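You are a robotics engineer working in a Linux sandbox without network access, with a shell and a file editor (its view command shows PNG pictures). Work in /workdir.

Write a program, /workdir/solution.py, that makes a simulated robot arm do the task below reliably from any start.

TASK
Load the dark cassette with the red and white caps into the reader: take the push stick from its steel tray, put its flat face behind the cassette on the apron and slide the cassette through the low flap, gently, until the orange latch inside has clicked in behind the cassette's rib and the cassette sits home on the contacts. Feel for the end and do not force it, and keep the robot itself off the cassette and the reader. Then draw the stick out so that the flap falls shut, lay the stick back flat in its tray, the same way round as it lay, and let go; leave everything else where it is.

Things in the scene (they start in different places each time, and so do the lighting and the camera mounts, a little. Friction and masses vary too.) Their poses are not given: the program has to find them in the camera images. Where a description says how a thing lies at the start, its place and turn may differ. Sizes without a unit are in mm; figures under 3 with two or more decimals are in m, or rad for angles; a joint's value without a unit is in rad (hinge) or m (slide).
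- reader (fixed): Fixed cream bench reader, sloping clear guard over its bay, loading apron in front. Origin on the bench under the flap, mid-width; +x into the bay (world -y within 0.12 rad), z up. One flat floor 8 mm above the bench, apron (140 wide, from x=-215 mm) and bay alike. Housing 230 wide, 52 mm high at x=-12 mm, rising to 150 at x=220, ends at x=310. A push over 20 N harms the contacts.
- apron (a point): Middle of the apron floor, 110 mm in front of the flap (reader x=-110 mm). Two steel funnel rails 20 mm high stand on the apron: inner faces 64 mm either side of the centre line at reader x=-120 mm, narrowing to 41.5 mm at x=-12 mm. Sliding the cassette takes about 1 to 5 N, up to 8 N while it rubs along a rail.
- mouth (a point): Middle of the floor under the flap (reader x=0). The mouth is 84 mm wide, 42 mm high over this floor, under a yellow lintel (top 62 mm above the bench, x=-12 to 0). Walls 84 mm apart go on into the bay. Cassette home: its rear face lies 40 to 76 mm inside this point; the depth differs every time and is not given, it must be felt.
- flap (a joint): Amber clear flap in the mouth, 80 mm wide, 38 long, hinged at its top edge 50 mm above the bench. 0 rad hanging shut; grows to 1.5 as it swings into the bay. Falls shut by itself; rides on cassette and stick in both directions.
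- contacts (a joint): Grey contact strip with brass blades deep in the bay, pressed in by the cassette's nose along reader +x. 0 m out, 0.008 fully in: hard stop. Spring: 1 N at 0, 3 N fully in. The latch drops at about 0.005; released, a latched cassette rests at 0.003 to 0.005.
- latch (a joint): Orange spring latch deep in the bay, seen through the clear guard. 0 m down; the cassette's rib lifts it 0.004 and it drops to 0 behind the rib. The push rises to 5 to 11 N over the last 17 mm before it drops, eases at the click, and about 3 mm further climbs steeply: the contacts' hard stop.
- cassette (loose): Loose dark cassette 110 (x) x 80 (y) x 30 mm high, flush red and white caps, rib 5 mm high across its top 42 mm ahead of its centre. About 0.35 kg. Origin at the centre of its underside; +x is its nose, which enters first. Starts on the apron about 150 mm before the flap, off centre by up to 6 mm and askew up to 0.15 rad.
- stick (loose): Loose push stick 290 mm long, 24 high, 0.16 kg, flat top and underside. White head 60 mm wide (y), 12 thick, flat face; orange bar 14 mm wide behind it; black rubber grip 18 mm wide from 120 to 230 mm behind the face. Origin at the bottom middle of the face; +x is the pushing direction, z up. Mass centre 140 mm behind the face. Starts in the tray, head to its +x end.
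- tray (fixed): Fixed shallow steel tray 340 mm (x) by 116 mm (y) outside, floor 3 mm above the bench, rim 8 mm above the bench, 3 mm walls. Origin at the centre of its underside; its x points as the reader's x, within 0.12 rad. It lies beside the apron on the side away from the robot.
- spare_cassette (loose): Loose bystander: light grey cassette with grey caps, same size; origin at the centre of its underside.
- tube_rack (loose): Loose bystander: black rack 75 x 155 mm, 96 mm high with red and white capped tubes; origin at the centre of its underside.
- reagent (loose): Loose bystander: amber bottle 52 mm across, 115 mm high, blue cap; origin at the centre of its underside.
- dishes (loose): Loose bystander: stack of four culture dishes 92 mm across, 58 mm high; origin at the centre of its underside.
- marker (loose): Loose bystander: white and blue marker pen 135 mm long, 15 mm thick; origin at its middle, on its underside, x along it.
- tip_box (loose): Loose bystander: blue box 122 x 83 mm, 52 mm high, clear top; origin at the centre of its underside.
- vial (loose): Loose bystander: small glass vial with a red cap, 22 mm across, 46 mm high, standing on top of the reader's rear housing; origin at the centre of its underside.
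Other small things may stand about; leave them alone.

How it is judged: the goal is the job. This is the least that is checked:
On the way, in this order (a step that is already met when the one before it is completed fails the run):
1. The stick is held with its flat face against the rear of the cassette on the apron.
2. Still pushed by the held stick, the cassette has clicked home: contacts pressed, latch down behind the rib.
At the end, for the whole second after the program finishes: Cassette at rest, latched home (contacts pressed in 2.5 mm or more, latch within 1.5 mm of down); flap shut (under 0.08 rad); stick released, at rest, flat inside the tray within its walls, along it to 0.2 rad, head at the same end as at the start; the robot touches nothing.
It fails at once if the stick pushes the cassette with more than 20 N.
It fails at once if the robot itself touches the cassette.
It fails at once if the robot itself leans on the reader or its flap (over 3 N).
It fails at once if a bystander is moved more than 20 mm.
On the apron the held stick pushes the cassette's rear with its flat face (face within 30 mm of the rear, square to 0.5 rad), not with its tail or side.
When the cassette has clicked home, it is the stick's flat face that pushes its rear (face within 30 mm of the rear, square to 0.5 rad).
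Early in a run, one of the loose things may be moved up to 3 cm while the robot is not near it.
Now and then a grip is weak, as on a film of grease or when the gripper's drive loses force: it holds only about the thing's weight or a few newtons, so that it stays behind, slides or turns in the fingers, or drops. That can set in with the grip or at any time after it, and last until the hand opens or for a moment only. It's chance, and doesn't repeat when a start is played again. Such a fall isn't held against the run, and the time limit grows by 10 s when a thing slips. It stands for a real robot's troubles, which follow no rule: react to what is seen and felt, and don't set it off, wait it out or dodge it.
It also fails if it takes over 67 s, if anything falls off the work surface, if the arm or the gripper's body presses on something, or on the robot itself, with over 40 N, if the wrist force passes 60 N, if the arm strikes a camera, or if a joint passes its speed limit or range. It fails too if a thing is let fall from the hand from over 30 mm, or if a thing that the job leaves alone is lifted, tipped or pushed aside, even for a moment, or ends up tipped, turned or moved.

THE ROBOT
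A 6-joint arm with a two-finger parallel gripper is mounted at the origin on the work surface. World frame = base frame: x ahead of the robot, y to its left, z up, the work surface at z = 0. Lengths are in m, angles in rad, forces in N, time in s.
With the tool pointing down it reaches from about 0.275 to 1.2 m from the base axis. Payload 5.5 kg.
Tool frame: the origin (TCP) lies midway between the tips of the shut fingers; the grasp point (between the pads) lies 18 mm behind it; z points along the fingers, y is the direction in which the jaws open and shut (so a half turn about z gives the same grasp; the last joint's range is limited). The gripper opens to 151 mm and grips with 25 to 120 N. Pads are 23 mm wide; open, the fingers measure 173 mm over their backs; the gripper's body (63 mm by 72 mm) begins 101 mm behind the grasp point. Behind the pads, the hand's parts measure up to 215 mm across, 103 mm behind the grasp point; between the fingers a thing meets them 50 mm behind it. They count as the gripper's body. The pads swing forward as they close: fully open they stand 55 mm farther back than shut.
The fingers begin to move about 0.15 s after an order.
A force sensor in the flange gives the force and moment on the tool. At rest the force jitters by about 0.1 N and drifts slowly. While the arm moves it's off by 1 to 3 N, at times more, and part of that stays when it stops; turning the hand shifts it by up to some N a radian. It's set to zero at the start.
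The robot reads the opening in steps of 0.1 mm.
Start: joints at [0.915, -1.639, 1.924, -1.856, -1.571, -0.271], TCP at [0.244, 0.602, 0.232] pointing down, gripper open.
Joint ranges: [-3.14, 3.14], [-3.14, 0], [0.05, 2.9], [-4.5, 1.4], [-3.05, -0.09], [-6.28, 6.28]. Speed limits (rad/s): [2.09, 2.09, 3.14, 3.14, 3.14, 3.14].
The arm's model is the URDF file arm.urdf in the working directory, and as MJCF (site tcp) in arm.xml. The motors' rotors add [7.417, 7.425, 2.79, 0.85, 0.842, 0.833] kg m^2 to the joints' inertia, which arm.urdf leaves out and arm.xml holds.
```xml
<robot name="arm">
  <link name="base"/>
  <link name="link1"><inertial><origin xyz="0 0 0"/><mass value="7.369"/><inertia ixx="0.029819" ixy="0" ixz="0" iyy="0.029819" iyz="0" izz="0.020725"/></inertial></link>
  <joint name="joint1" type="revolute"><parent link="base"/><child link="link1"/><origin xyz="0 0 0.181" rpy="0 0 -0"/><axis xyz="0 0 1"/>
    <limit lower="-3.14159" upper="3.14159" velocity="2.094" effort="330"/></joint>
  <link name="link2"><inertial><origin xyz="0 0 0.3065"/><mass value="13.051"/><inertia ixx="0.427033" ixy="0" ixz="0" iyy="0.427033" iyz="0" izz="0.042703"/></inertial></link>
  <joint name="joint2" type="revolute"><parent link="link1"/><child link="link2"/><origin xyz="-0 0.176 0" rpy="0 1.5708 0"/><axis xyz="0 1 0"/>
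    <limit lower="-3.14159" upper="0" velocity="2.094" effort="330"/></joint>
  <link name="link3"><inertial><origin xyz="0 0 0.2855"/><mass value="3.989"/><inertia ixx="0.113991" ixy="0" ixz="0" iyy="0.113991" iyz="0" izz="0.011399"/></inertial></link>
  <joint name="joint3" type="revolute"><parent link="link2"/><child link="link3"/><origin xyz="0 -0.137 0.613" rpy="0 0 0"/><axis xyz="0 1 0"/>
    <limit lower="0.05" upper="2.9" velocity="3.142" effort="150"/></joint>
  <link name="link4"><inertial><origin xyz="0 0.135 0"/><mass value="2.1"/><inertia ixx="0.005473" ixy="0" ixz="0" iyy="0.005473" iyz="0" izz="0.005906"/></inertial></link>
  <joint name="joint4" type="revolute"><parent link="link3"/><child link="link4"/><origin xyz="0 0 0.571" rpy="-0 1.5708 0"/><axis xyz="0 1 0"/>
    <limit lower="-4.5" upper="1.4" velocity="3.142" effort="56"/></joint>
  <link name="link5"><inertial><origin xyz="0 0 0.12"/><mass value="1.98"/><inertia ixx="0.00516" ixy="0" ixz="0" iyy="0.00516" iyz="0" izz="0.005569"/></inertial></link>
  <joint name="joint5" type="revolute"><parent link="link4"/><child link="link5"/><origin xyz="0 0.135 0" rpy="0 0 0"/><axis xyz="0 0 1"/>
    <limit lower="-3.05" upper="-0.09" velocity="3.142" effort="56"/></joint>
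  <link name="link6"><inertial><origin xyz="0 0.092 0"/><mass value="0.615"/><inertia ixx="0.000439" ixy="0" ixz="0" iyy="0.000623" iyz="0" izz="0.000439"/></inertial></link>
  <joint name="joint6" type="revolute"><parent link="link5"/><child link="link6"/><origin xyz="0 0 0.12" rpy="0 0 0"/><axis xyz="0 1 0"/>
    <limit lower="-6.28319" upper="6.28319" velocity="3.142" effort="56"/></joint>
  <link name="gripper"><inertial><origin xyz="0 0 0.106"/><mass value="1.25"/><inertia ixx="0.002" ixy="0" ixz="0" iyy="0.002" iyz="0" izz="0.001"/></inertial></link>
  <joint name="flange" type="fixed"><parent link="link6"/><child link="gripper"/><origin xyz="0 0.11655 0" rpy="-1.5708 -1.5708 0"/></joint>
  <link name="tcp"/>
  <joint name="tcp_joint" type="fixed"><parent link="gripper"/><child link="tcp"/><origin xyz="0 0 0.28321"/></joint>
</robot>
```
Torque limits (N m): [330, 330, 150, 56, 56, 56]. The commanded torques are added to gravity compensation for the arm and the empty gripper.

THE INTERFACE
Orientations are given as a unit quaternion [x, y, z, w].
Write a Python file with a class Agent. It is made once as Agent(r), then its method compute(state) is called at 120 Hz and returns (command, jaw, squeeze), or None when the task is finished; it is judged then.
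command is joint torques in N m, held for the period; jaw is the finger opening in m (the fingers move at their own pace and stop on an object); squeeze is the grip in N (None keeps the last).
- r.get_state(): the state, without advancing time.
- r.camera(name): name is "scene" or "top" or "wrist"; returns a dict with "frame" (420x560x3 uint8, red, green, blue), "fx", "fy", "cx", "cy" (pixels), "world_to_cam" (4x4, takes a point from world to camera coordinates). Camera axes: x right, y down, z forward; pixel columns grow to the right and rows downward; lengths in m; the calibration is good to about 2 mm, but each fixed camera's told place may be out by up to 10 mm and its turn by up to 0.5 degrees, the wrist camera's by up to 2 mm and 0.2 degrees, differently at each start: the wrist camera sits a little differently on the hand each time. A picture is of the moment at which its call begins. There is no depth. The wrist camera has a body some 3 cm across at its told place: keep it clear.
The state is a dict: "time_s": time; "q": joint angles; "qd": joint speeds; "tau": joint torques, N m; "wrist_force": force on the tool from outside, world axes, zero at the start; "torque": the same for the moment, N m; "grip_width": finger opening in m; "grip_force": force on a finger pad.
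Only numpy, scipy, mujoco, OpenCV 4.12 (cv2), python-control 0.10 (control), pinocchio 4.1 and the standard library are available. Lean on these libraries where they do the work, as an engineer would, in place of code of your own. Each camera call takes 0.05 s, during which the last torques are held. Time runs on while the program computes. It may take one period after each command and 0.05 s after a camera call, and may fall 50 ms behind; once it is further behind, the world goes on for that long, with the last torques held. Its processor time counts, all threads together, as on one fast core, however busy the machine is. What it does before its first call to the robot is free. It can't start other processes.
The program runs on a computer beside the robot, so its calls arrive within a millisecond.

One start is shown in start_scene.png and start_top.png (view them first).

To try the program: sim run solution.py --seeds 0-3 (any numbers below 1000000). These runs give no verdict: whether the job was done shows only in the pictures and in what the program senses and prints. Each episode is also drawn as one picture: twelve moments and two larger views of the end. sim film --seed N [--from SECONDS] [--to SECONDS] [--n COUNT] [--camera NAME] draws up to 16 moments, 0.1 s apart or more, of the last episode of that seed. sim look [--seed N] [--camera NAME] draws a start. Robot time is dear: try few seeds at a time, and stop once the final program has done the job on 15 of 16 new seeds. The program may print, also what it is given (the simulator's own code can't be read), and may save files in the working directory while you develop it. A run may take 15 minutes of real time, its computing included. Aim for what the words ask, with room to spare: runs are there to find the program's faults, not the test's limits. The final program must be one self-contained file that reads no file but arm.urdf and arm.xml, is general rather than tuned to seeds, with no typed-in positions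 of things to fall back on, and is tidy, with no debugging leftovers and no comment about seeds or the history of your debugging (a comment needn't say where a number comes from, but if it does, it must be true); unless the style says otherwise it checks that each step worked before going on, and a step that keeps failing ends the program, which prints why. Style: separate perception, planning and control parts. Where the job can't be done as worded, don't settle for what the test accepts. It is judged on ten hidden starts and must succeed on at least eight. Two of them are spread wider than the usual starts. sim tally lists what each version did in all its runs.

View /workdir/start_scene.png

View /workdir/start_top.png

```bash
cd /workdir; ls -la; cat arm.xml; sim --help; sim run --help; sim look --help; sim film --help; nproc; python3 --version
```

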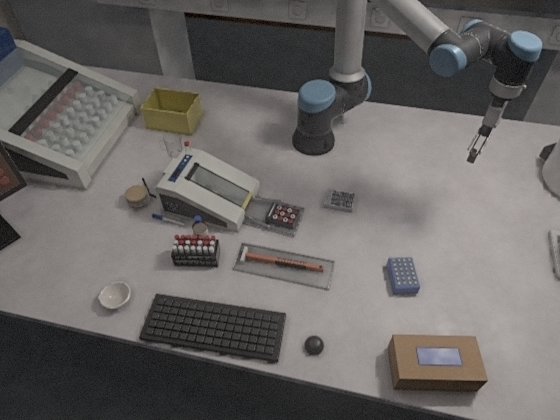

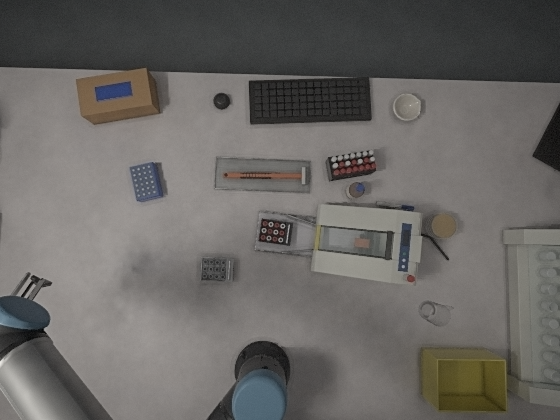

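```text
total 624
drwxr-xr-x  3 agent agent   4096 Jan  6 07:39 .
drwxr-xr-x 23 root  root    4096 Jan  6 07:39 ..
-rw-r--r--  1 agent agent   2863 Jan  1  1970 arm.urdf
-rw-r--r--  1 agent agent   1917 Jan  1  1970 arm.xml
drwxr-xr-x  2 agent agent   4096 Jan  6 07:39 pics
-rw-r--r--  1 agent agent 325220 Jan  1  1970 start_scene.png
-rw-r--r--  1 agent agent 287024 Jan  1  1970 start_top.png
<mujoco model="arm">
  <compiler angle="radian" eulerseq="XYZ"/>
  <worldbody>
    <body name="link1" pos="0 0 0.181" euler="0 0 -0">
      <joint name="joint1" axis="0 0 1" range="-3.14159 3.14159" armature="7.42"/>
      <inertial pos="0 0 0" mass="7.369" fullinertia="0.029819 0.029819 0.020725 0 0 0"/>
      <body name="link2" pos="-0 0.176 0" euler="0 1.5708 0">
        <joint name="joint2" axis="0 1 0" range="-3.14159 0" armature="7.43"/>
        <inertial pos="0 0 0.3065" mass="13.051" fullinertia="0.427033 0.427033 0.042703 0 0 0"/>
        <body name="link3" pos="0 -0.137 0.613" euler="0 0 0">
          <joint name="joint3" axis="0 1 0" range="0.05 2.9" armature="2.79"/>
          <inertial pos="0 0 0.2855" mass="3.989" fullinertia="0.113991 0.113991 0.011399 0 0 0"/>
          <body name="link4" pos="0 0 0.571" euler="-0 1.5708 0">
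            <joint name="joint4" axis="0 1 0" range="-4.5 1.4" armature="0.85"/>
            <inertial pos="0 0.135 0" mass="2.1" fullinertia="0.005473 0.005473 0.005906 0 0 0"/>
            <body name="link5" pos="0 0.135 0" euler="0 0 0">
              <joint name="joint5" axis="0 0 1" range="-3.05 -0.09" armature="0.842"/>
              <inertial pos="0 0 0.12" mass="1.98" fullinertia="0.00516 0.00516 0.005569 0 0 0"/>
              <body name="link6" pos="0 0 0.12" euler="0 0 0">
                <joint name="joint6" axis="0 1 0" range="-6.28319 6.28319" armature="0.833"/>
                <inertial pos="0 0.092 0" mass="0.615" fullinertia="0.000439 0.000623 0.000439 0 0 0"/>
                <body name="gripper" pos="0 0.11655 0" euler="-1.5708 -1.5708 0">
                  <inertial pos="0 0 0.106" mass="1.25" diaginertia="0.002 0.002 0.001"/>
                  <site name="tcp" pos="0 0 0.28321"/>
                </body>
              </body>
            </body>
          </body>
        </body>
      </body>
    </body>
  </worldbody>
</mujoco>usage: sim [-h] {run,look,film,tally} ...

positional arguments:
  {run,look,film,tally}

options:
  -h, --help            show this help message and exit
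usage: sim run [-h] [--seeds SEEDS] [--film] program

positional arguments:
  program

options:
  -h, --help     show this help message and exit
  --seeds SEEDS
  --film
usage: sim look [-h] [--seed SEED] [--camera CAMERA]

options:
  -h, --help       show this help message and exit
  --seed SEED
  --camera CAMERA
usage: sim film [-h] [--seed SEED] [--from START] [--to STOP] [--n N]
                [--camera CAMERA]

options:
  -h, --help       show this help message and exit
  --seed SEED
  --from START
  --to STOP
  --n N
  --camera CAMERA
4
Python 3.13.15
```

```bash
cd /workdir; for s in 1 2 3; do sim look --seed $s --camera top; done; sim look --seed 1 --camera wrist; sim look --seed 1; ls pics
cat > probe0.py <<'E'
import numpy as np, cv2
class Agent:
    def __init__(s,r):
        s.r=r
        np.set_printoptions(precision=4,suppress=True)
        print(r.get_state())
        for n in ['scene','top','wrist']:
            c=r.camera(n); print(n,{k:v for k,v in c.items() if k!='frame'}); print(np.linalg.inv(c['world_to_cam']))
        print(r.get_state())
    def compute(s,st): return None
E
sim run probe0.py --seeds 1
```

```text
picture: /workdir/pics/look_1.png
picture: /workdir/pics/look_2.png
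picture: /workdir/pics/look_3.png
picture: /workdir/pics/look_4.png
picture: /workdir/pics/look_5.png
look_1.png
look_2.png
look_3.png
look_4.png
look_5.png
seed 1: ran (1.45 s)
  peaks (forces smoothed over 0.04 s; joint_speed as a share of its limit): {'wrist_N': 0.51, 'joint_speed': 0.0}
  printed:
    {'time_s': 0.0, 'q': array([ 0.915 , -1.6383,  1.9252, -1.856 , -1.5708, -0.271 ]), 'qd': array([-0.0002,  0.0002, -0.001 , -0.0001,  0.0012,  0.001 ]), 'tau': array([  0.008 , -40.4917, -47.1708,  -4.5281,   0.0071,   0.0074]), 'wrist_force': array([0., 0., 0.]), 'torque': array([0.0086, 0.0057, 0.0032]), 'grip_force': 0.0, 'grip_width': 0.150766}
    scene {'fx': 442.5134894764255, 'fy': 442.5134894764255, 'cx': 275.7114269621462, 'cy': 209.01060512375915, 'world_to_cam': array([[-0.2158,  0.9764,  0.0083,  0.1298],
           [ 0.7508,  0.1713, -0.6379, -0.3352],
           [-0.6243, -0.1314, -0.77  ,  1.9449],
           [ 0.    ,  0.    ,  0.    ,  1.    ]])}
    [[-0.2158  0.7508 -0.6243  1.4939]
     [ 0.9764  0.1713 -0.1314  0.1864]
     [ 0.0083 -0.6379 -0.77    1.2827]
     [ 0.      0.      0.      1.    ]]
    top {'fx': 349.8642207856769, 'fy': 349.8642207856769, 'cx': 278.41081047507623, 'cy': 212.5675385331349, 'world_to_cam': array([[-0.02  , -0.9998, -0.0051, -0.0121],
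           [-0.9961,  0.0204, -0.0854,  0.5405],
           [ 0.0854,  0.0034, -0.9963,  1.2259],
           [ 0.    ,  0.    ,  0.    ,  1.    ]])}
    [[-0.02   -0.9961  0.0854  0.4335]
     [-0.9998  0.0204  0.0034 -0.0272]
     [-0.0051 -0.0854 -0.9963  1.2675]
     [ 0.      0.      0.      1.    ]]
    wrist {'fx': 383.990588042087, 'fy': 383.990588042087, 'cx': 285.8358032917386, 'cy': 208.60775109235237, 'world_to_cam': array([[ 0.927 , -0.375 , -0.0008, -0.0176],
           [-0.3508, -0.8681,  0.3513,  0.5381],
           [-0.1324, -0.3254, -0.9363,  0.6867],
           [ 0.    ,  0.    ,  0.    ,  1.    ]])}
    [[ 0.927  -0.3508 -0.1324  0.296 ]
     [-0.375  -0.8681 -0.3254  0.684 ]
     [-0.0008  0.3513 -0.9363  0.4539]
     [ 0.      0.      0.      1.    ]]
    {'time_s': 0.15, 'q': array([ 0.915 , -1.6383,  1.9251, -1.856 , -1.5708, -0.271 ]), 'qd': array([ 0.0019, -0.0007, -0.0003,  0.    , -0.0007,  0.0007]), 'tau': array([  0.0064, -40.5011, -47.1815,  -4.524 ,   0.015 ,   0.0055]), 'wrist_force': array([ 0.1324, -0.0176,  0.042 ]), 'torque': array([ 0.0069, -0.0075, -0.0028]), 'grip_force': 0.0, 'grip_width': 0.150766}
1 run
```

```bash
cd /workdir; python3 -c "
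import cv2,numpy as np
im=[cv2.imread(f'pics/look_{i}.png') for i in range(1,5)]
print([i.shape for i in im])
cv2.imwrite('m.png',np.vstack([np.hstack(im[:2]),np.hstack(im[2:])]))
a=cv2.imread('start_top.png')[130:310,180:460]
cv2.imwrite('z.png',cv2.resize(a,None,fx=4,fy=4,interpolation=cv2.INTER_CUBIC))
"; ls pics
```

View /workdir/m.png

View /workdir/z.png

```text
[(420, 560, 3), (420, 560, 3), (420, 560, 3), (420, 560, 3)]
look_1.png
look_2.png
look_3.png
look_4.png
look_5.png
```

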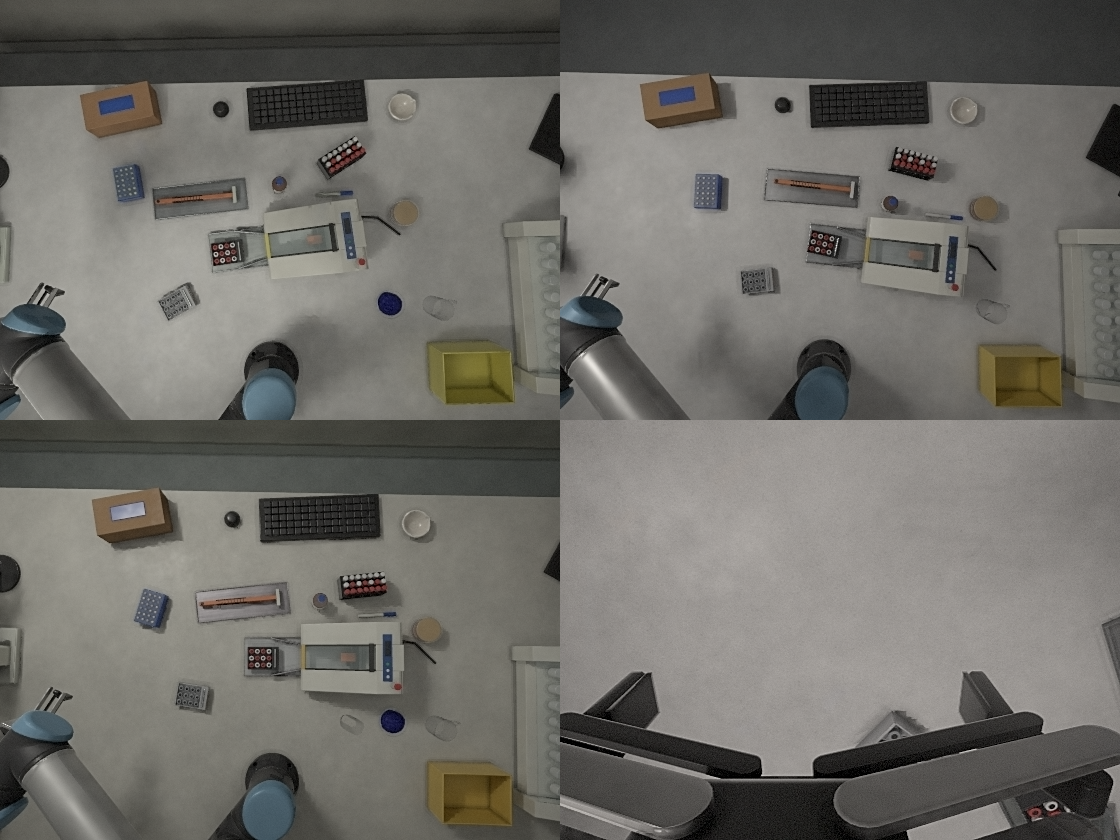

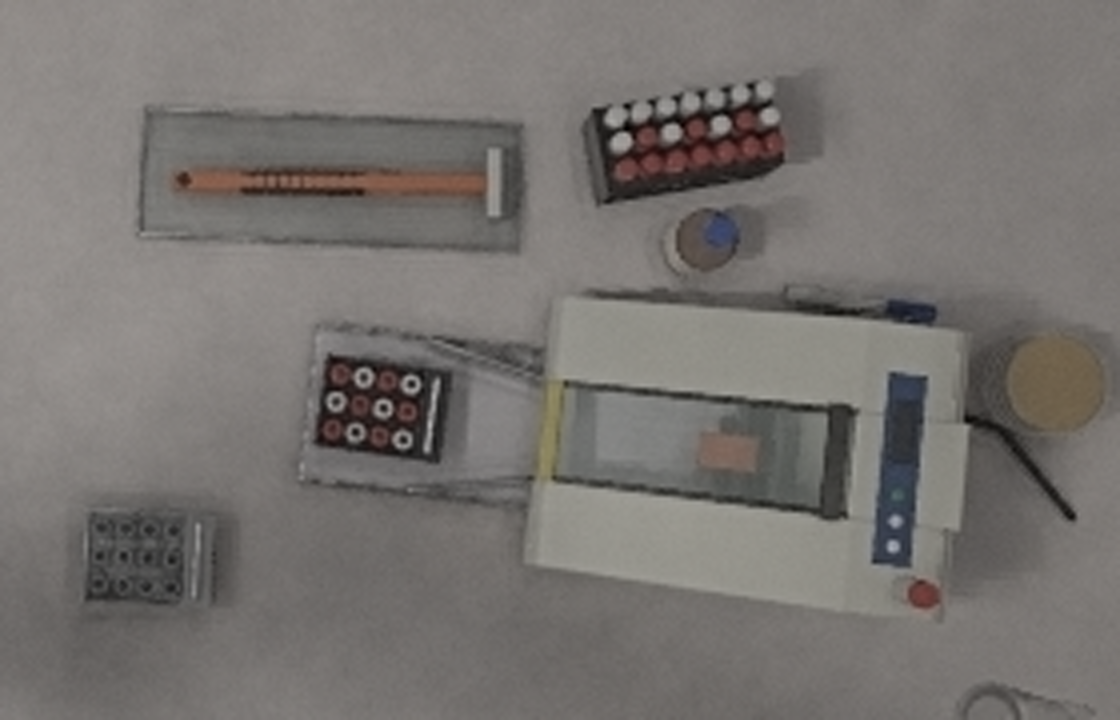

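```bash
cd /workdir; for s in 4 5 6 7 8 9 10 11 12 13 14 15; do sim look --seed $s --camera top >/dev/null; done; python3 -c "
import cv2,numpy as np
im=[cv2.imread(f'pics/look_{i}.png')[100:350,60:480] for i in range(6,18)]
cv2.imwrite('m.png',np.vstack([np.hstack(im[i:i+3]) for i in range(0,12,3)]))
a=cv2.imread('start_top.png'); h=cv2.cvtColor(a,cv2.COLOR_BGR2HSV)
for n,(u,v) in dict(bar=(285,176),lintel=(317,237),latch=(362,243),box=(100,105),bin=(430,370),red=(265,223),head=(303,175),bench=(200,220),house=(350,215),cork=(443,225)).items(): print(n,a[v,u,::-1],h[v,u])
"
```

View /workdir/m.png

```text
bar [133  95  79] [  9 104 133]
lintel [140 134  97] [ 26  78 140]
latch [126 103  93] [  9  67 126]
box [121  99  75] [ 16  97 121]
bin [95 87 54] [ 24 110  95]
red [72 45 44] [ 1 99 72]
head [152 144 138] [ 13  23 152]
bench [149 145 142] [ 13  12 149]
house [145 144 136] [ 27  16 145]
cork [111  97  75] [ 18  83 111]
```

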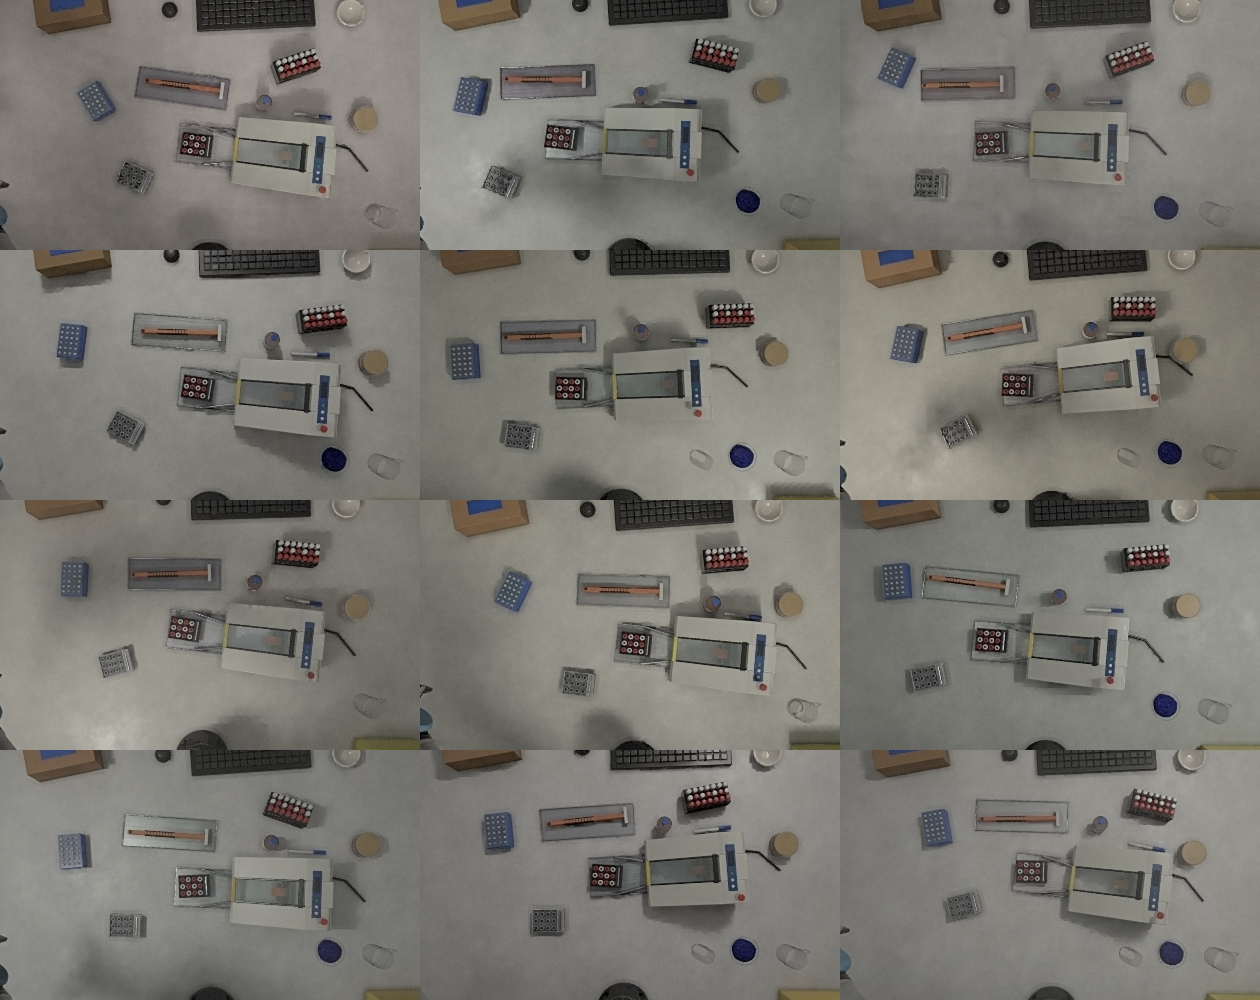

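```bash
cd /workdir; mkdir -p dev; cat > dev/coarse.py <<'E'
import cv2,numpy as np,glob
fs=['start_top.png']+[f'pics/look_{i}.png' for i in [1,2,3]+list(range(6,18))]
out=[]
for f in fs:
    a=cv2.imread(f)[:,:,::-1].astype(np.float32)
    m=np.median(a[100:330:3,60:480:3].reshape(-1,3),0)
    a=a/m
    r,g,b=a.transpose(2,0,1); s=r+g+b+0.15
    org=(r-g)/s; yel=(np.minimum(r,g)-b)/s
    o=(org>0.045)&(g-b>0.02*s)
    y=(yel>0.05)&(org<0.025)
    v=np.dstack([y*0,y*255,o*255]).astype(np.uint8)
    out.append(v[130:300,120:440])
cv2.imwrite('m.png',np.vstack([np.hstack(out[i:i+4]) for i in range(0,16,4)]))
import mujoco
m=mujoco.MjModel.from_xml_path('arm.xml');d=mujoco.MjData(m);d.qpos[:]=[0.915,-1.6383,1.9252,-1.856,-1.5708,-0.271];mujoco.mj_forward(m,d)
R=d.site_xmat[0].reshape(3,3);print(R,d.site_xpos[0],R.T@(np.array([.296,.684,.4539])-d.site_xpos[0]))
E
python3 dev/coarse.py
```

View /workdir/m.png

```text
[[ 3.75366107e-01  9.26876054e-01 -1.03256751e-03]
 [ 9.26875174e-01 -3.75367259e-01 -1.35388568e-03]
 [-1.64247625e-03 -4.48858396e-04 -9.99998550e-01]] [0.24360127 0.60195548 0.23105642] [ 0.09534772  0.01767028 -0.22300845]
```

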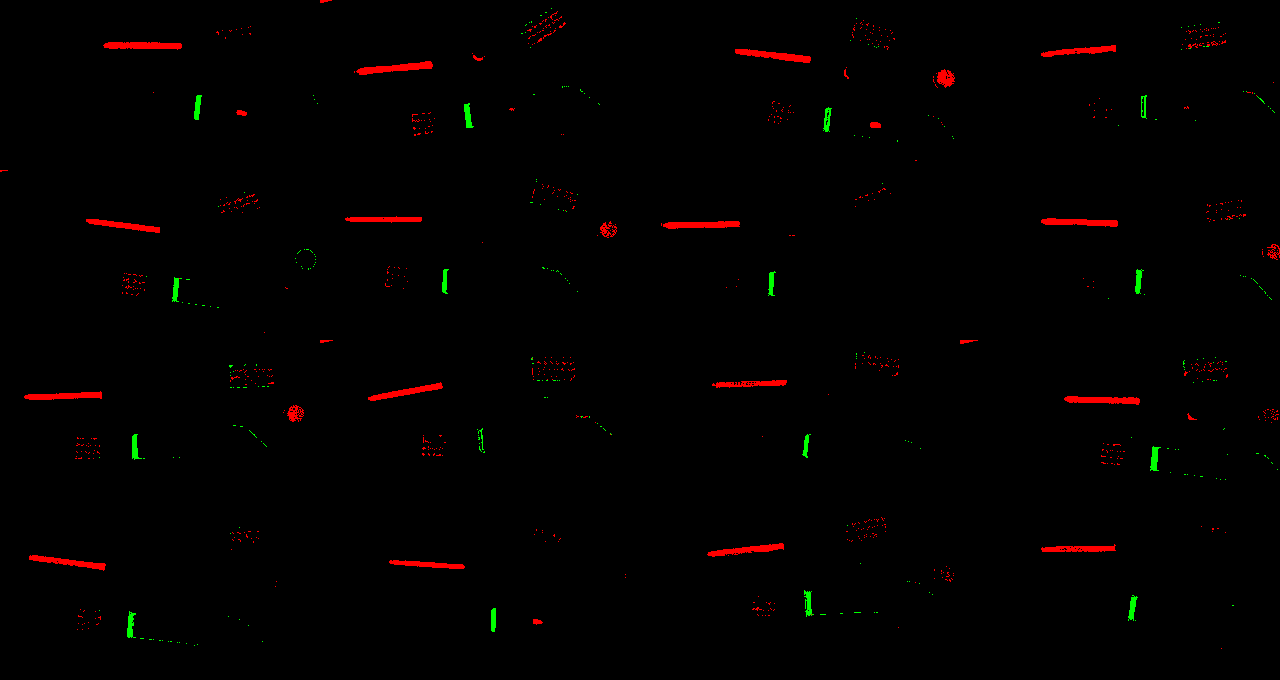

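```bash
cd /workdir; cat > probe1.py <<'E'
import numpy as np, cv2, mujoco, pickle, os
from scipy.spatial.transform import Rotation as Rot
DT=1/120
def pose(x,y,z,yaw=0.,pitch=0.,roll=0.):
    T=np.eye(4); T[:3,:3]=Rot.from_euler('ZYX',[yaw,pitch,roll]).as_matrix(); T[:3,3]=x,y,z; return T
DOWN=np.diag([1.,-1,-1,1])
def backproject(c,uv,z):
    T=np.linalg.inv(c['world_to_cam']); d=np.c_[(uv[:,0]-c['cx'])/c['fx'],(uv[:,1]-c['cy'])/c['fy'],np.ones(len(uv))]@T[:3,:3].T
    return T[:3,3]+d*((z-T[2,3])/d[:,2])[:,None]
def bar(c,mask,z,L,W):
    n,lab,st,_=cv2.connectedComponentsWithStats(mask.astype(np.uint8)); best=None
    for i in np.nonzero(st[:,4]>40)[0][1:]:
        v,u=np.nonzero(lab==i); P=backproject(c,np.c_[u,v],z)[:,:2]; m=P.mean(0); w,V=np.linalg.eigh(np.cov(P.T)); s=np.sqrt(12*w)
        e=abs(np.log(s[1]/L))*2+abs(np.log(s[0]/W))
        if best is None or e<best[0]: best=(e,m,V[:,1],s)
    return best
class Agent:
    def __init__(s,r):
        s.r=r; s.m=mujoco.MjModel.from_xml_path('arm.xml'); s.m.opt.gravity[:]=0; s.d=mujoco.MjData(s.m); s.g=None
        s.log=[]; s.ims=[]; s.jaw=0.15; s.sq=60; s.I=np.zeros(6)
    def fk(s,q):
        s.d.qpos[:]=q; mujoco.mj_kinematics(s.m,s.d); mujoco.mj_comPos(s.m,s.d)
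        T=np.eye(4); T[:3,:3]=s.d.site_xmat[0].reshape(3,3); T[:3,3]=s.d.site_xpos[0]
        J=np.zeros((6,6)); mujoco.mj_jacSite(s.m,s.d,J[:3],J[3:],0); return T,J
    def ik(s,T,q):
        for _ in range(3):
            A,J=s.fk(q); e=np.r_[T[:3,3]-A[:3,3],cv2.Rodrigues(T[:3,:3]@A[:3,:3].T)[0].ravel()]; q=q+np.linalg.solve(J,e)
        return q
    def move(s,B,dur):
        A=s.T.copy(); w=cv2.Rodrigues(B[:3,:3]@A[:3,:3].T)[0].ravel(); t0=s.t
        def f(t):
            u=np.clip((t-t0)/dur,0,1); u=u**3*(10-15*u+6*u*u); T=np.eye(4); T[:3,:3]=cv2.Rodrigues(w*u)[0]@A[:3,:3]; T[:3,3]=A[:3,3]+u*(B[:3,3]-A[:3,3]); return T
        s.f=f
        while s.t<t0+dur: yield
    def wait(s,d):
        t0=s.t
        while s.t<t0+d: yield
    def snap(s,tag,n='wrist'):
        st=s.r.get_state(); c=s.r.camera(n); c['T']=s.fk(st['q'])[0]; c['tag']=tag; c['w']=st['grip_width']; s.ims.append(c); return c
    def run(s):
        c=s.snap('top','top'); yield; s.snap('scene','scene'); yield
        a=cv2.GaussianBlur(c['frame'],(3,3),0).astype(np.float32); a/=np.median(a[100:330:3,60:480:3].reshape(-1,3),0)
        r,g,b=a.transpose(2,0,1); t=r+g+b+.15
        S=bar(c,((r-g)/t>0.045)&(g-b>0.02*t),0.027,0.278,0.017); L=bar(c,((g-b)/t>0.05)&(r-g<0.6*(g-b)),0.062,0.086,0.016)
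        print(S,L)
        d=S[2]*-np.sign(S[2][1]); ST=pose(*(S[1]+d*0.15),0.003,np.arctan2(d[1],d[0]))
        d=np.array([L[2][1],-L[2][0]]); d*=-np.sign(d[1]); RD=pose(*(L[1]+d*0.006),0,np.arctan2(d[1],d[0]))
        s.meta=(ST,RD); s.jaw=0.05
        yield from s.move(RD@pose(-0.13,0,0.14)@DOWN,2.5); yield from s.wait(.3); s.snap('apron'); yield
        yield from s.move(RD@pose(-0.05,0,0.14)@DOWN,.8); yield from s.wait(.3); s.snap('apron2'); yield
        yield from s.move(ST@pose(-0.13,-0.08,0.2)@DOWN,1.2); yield from s.wait(.3); s.snap('stick1'); yield
        yield from s.move(ST@pose(-0.13,0.07,0.2)@DOWN,1.); yield from s.wait(.3); s.snap('stick2'); yield
        yield from s.move(ST@pose(-0.14,0.0,0.1)@DOWN,1.); yield from s.wait(.3); s.snap('stick3'); yield
        yield from s.move(ST@pose(-0.14,0.0,0.05)@DOWN,1.); yield from s.wait(.3); s.snap('stick4'); yield
        s.jaw=0.018; yield from s.wait(1); s.snap('stick5'); yield
        pickle.dump((s.log,s.ims,s.meta),open('dev/p1_%d.pk'%len([f for f in os.listdir('dev') if f.startswith('p1_')]),'wb'))
    def compute(s,st):
        s.t=st['time_s']; q=st['q']; qd=st['qd']
        if s.g is None:
            s.T=s.fk(q)[0]; T0=s.T.copy(); s.f=lambda t:T0; s.qr=q.copy(); s.g=s.run()
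        try: next(s.g)
        except StopIteration: return None
        st=s.r.get_state(); s.t=st['time_s']; q=st['q']; qd=st['qd']
        s.T=s.f(s.t); q0=s.ik(s.T,s.qr); q1=s.ik(s.f(s.t+DT),q0); qm=s.ik(s.f(s.t-DT),q0); s.qr=q0
        v=(q1-qm)/(2*DT); a=(q1-2*q0+qm)/DT**2
        e=q0-q; w=30.; s.I+=e*DT*w*w*6
        acc=a+w*w*e+2*w*(v-qd)*0.9+s.I
        s.d.qpos[:]=q; s.d.qvel[:]=qd; s.d.qacc[:]=acc; mujoco.mj_inverse(s.m,s.d); tau=s.d.qfrc_inverse.copy()
        s.log.append(np.r_[s.t,q,qd,q0,v,a,tau,st['wrist_force'],st['grip_width'],s.fk(q)[0][:3,3]-s.T[:3,3],st['tau']])
        return tau,s.jaw,s.sq
E
sim run probe1.py --seeds 1; python3 -c "import matplotlib; print('mpl')"; ls dev pics
```

```text
seed 1: ran (12.14 s)
  peaks (forces smoothed over 0.04 s; joint_speed as a share of its limit): {'wrist_N': 1.67, 'joint_speed': 0.39}
  printed:
    (np.float64(0.417297288360421), array([0.59939975, 0.27624694]), array([-0.0736416 ,  0.99728477]), array([0.02525727, 0.27504175])) (np.float64(0.3276779215031345), array([0.42384874, 0.01646156]), array([-0.99474589, -0.10237483]), array([0.02095724, 0.0835509 ]))
seed 1 drawn, picture: /workdir/pics/film_2_1.png
1 run
mpl
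dev:
coarse.py
p1_0.pk

pics:
film_2_1.png
look_1.png
look_10.png
look_11.png
look_12.png
look_13.png
look_14.png
look_15.png
look_16.png
look_17.png
look_2.png
look_3.png
look_4.png
look_5.png
look_6.png
look_7.png
look_8.png
look_9.png
```

```bash
cd /workdir; cat > dev/v1.py <<'E'
import pickle,numpy as np,cv2,matplotlib.pyplot as plt
np.set_printoptions(precision=4,suppress=True)
log,ims,meta=pickle.load(open('dev/p1_0.pk','rb')); L=np.array(log)
im=[c['frame'][:,:,::-1] for c in ims[1:]]; im+= [im[0]*0]*(9-len(im))
cv2.imwrite('m.png',np.vstack([np.hstack(im[i:i+3]) for i in range(0,9,3)]))
for c in ims[2:]: print(c['tag'],c['w'],(np.linalg.inv(c['T'])@np.linalg.inv(c['world_to_cam']))[:3].ravel())
f,a=plt.subplots(4,3,figsize=(16,12)); a=a.ravel(); t=L[:,0]
a[0].plot(t,L[:,41:44]*1e3);a[1].plot(t,L[:,37:40]);a[2].plot(t,L[:,40]);a[3].plot(t,L[:,13:19]-L[:,1:7]);a[4].plot(t,L[:,31:37]);a[5].plot(t[1:],np.diff(t))
import mujoco
m=mujoco.MjModel.from_xml_path('arm.xml');m.opt.gravity[:]=0;d=mujoco.MjData(m);F=[]
for i in range(len(L)-1):
    d.qpos[:]=L[i,1:7];d.qvel[:]=L[i,7:13];d.qacc[:]=(L[i+1,7:13]-L[i,7:13])/(t[i+1]-t[i]);mujoco.mj_inverse(m,d);F.append(L[i,31:37]-d.qfrc_inverse)
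F=np.array(F)
for j in range(6): a[6+j].plot(L[:-1,7+j],F[:,j],'.',ms=2)
plt.tight_layout();plt.savefig('z.png')
E
python3 dev/v1.py
```

View /workdir/m.png

View /workdir/z.png

```text
apron 0.049973000000000004 [ 0.0004 -0.9368 -0.3498  0.0953  1.      0.0005 -0.0002  0.0177  0.0003
 -0.3498  0.9368 -0.223 ]
apron2 0.049973000000000004 [ 0.0004 -0.9368 -0.3498  0.0953  1.      0.0005 -0.0002  0.0177  0.0004
 -0.3498  0.9368 -0.223 ]
stick1 0.049973000000000004 [ 0.0004 -0.9368 -0.3498  0.0953  1.      0.0005 -0.0002  0.0177  0.0003
 -0.3498  0.9368 -0.223 ]
stick2 0.049973000000000004 [ 0.0004 -0.9368 -0.3498  0.0953  1.      0.0005 -0.0002  0.0177  0.0003
 -0.3498  0.9368 -0.223 ]
stick3 0.049973000000000004 [ 0.0004 -0.9368 -0.3498  0.0953  1.      0.0005 -0.0002  0.0177  0.0003
 -0.3498  0.9368 -0.223 ]
stick4 0.049973000000000004 [ 0.0004 -0.9368 -0.3498  0.0953  1.      0.0005 -0.0002  0.0177  0.0003
 -0.3498  0.9368 -0.223 ]
stick5 0.018029 [ 0.0004 -0.9368 -0.3498  0.0953  1.      0.0005 -0.0002  0.0177  0.0003
 -0.3498  0.9368 -0.223 ]
```

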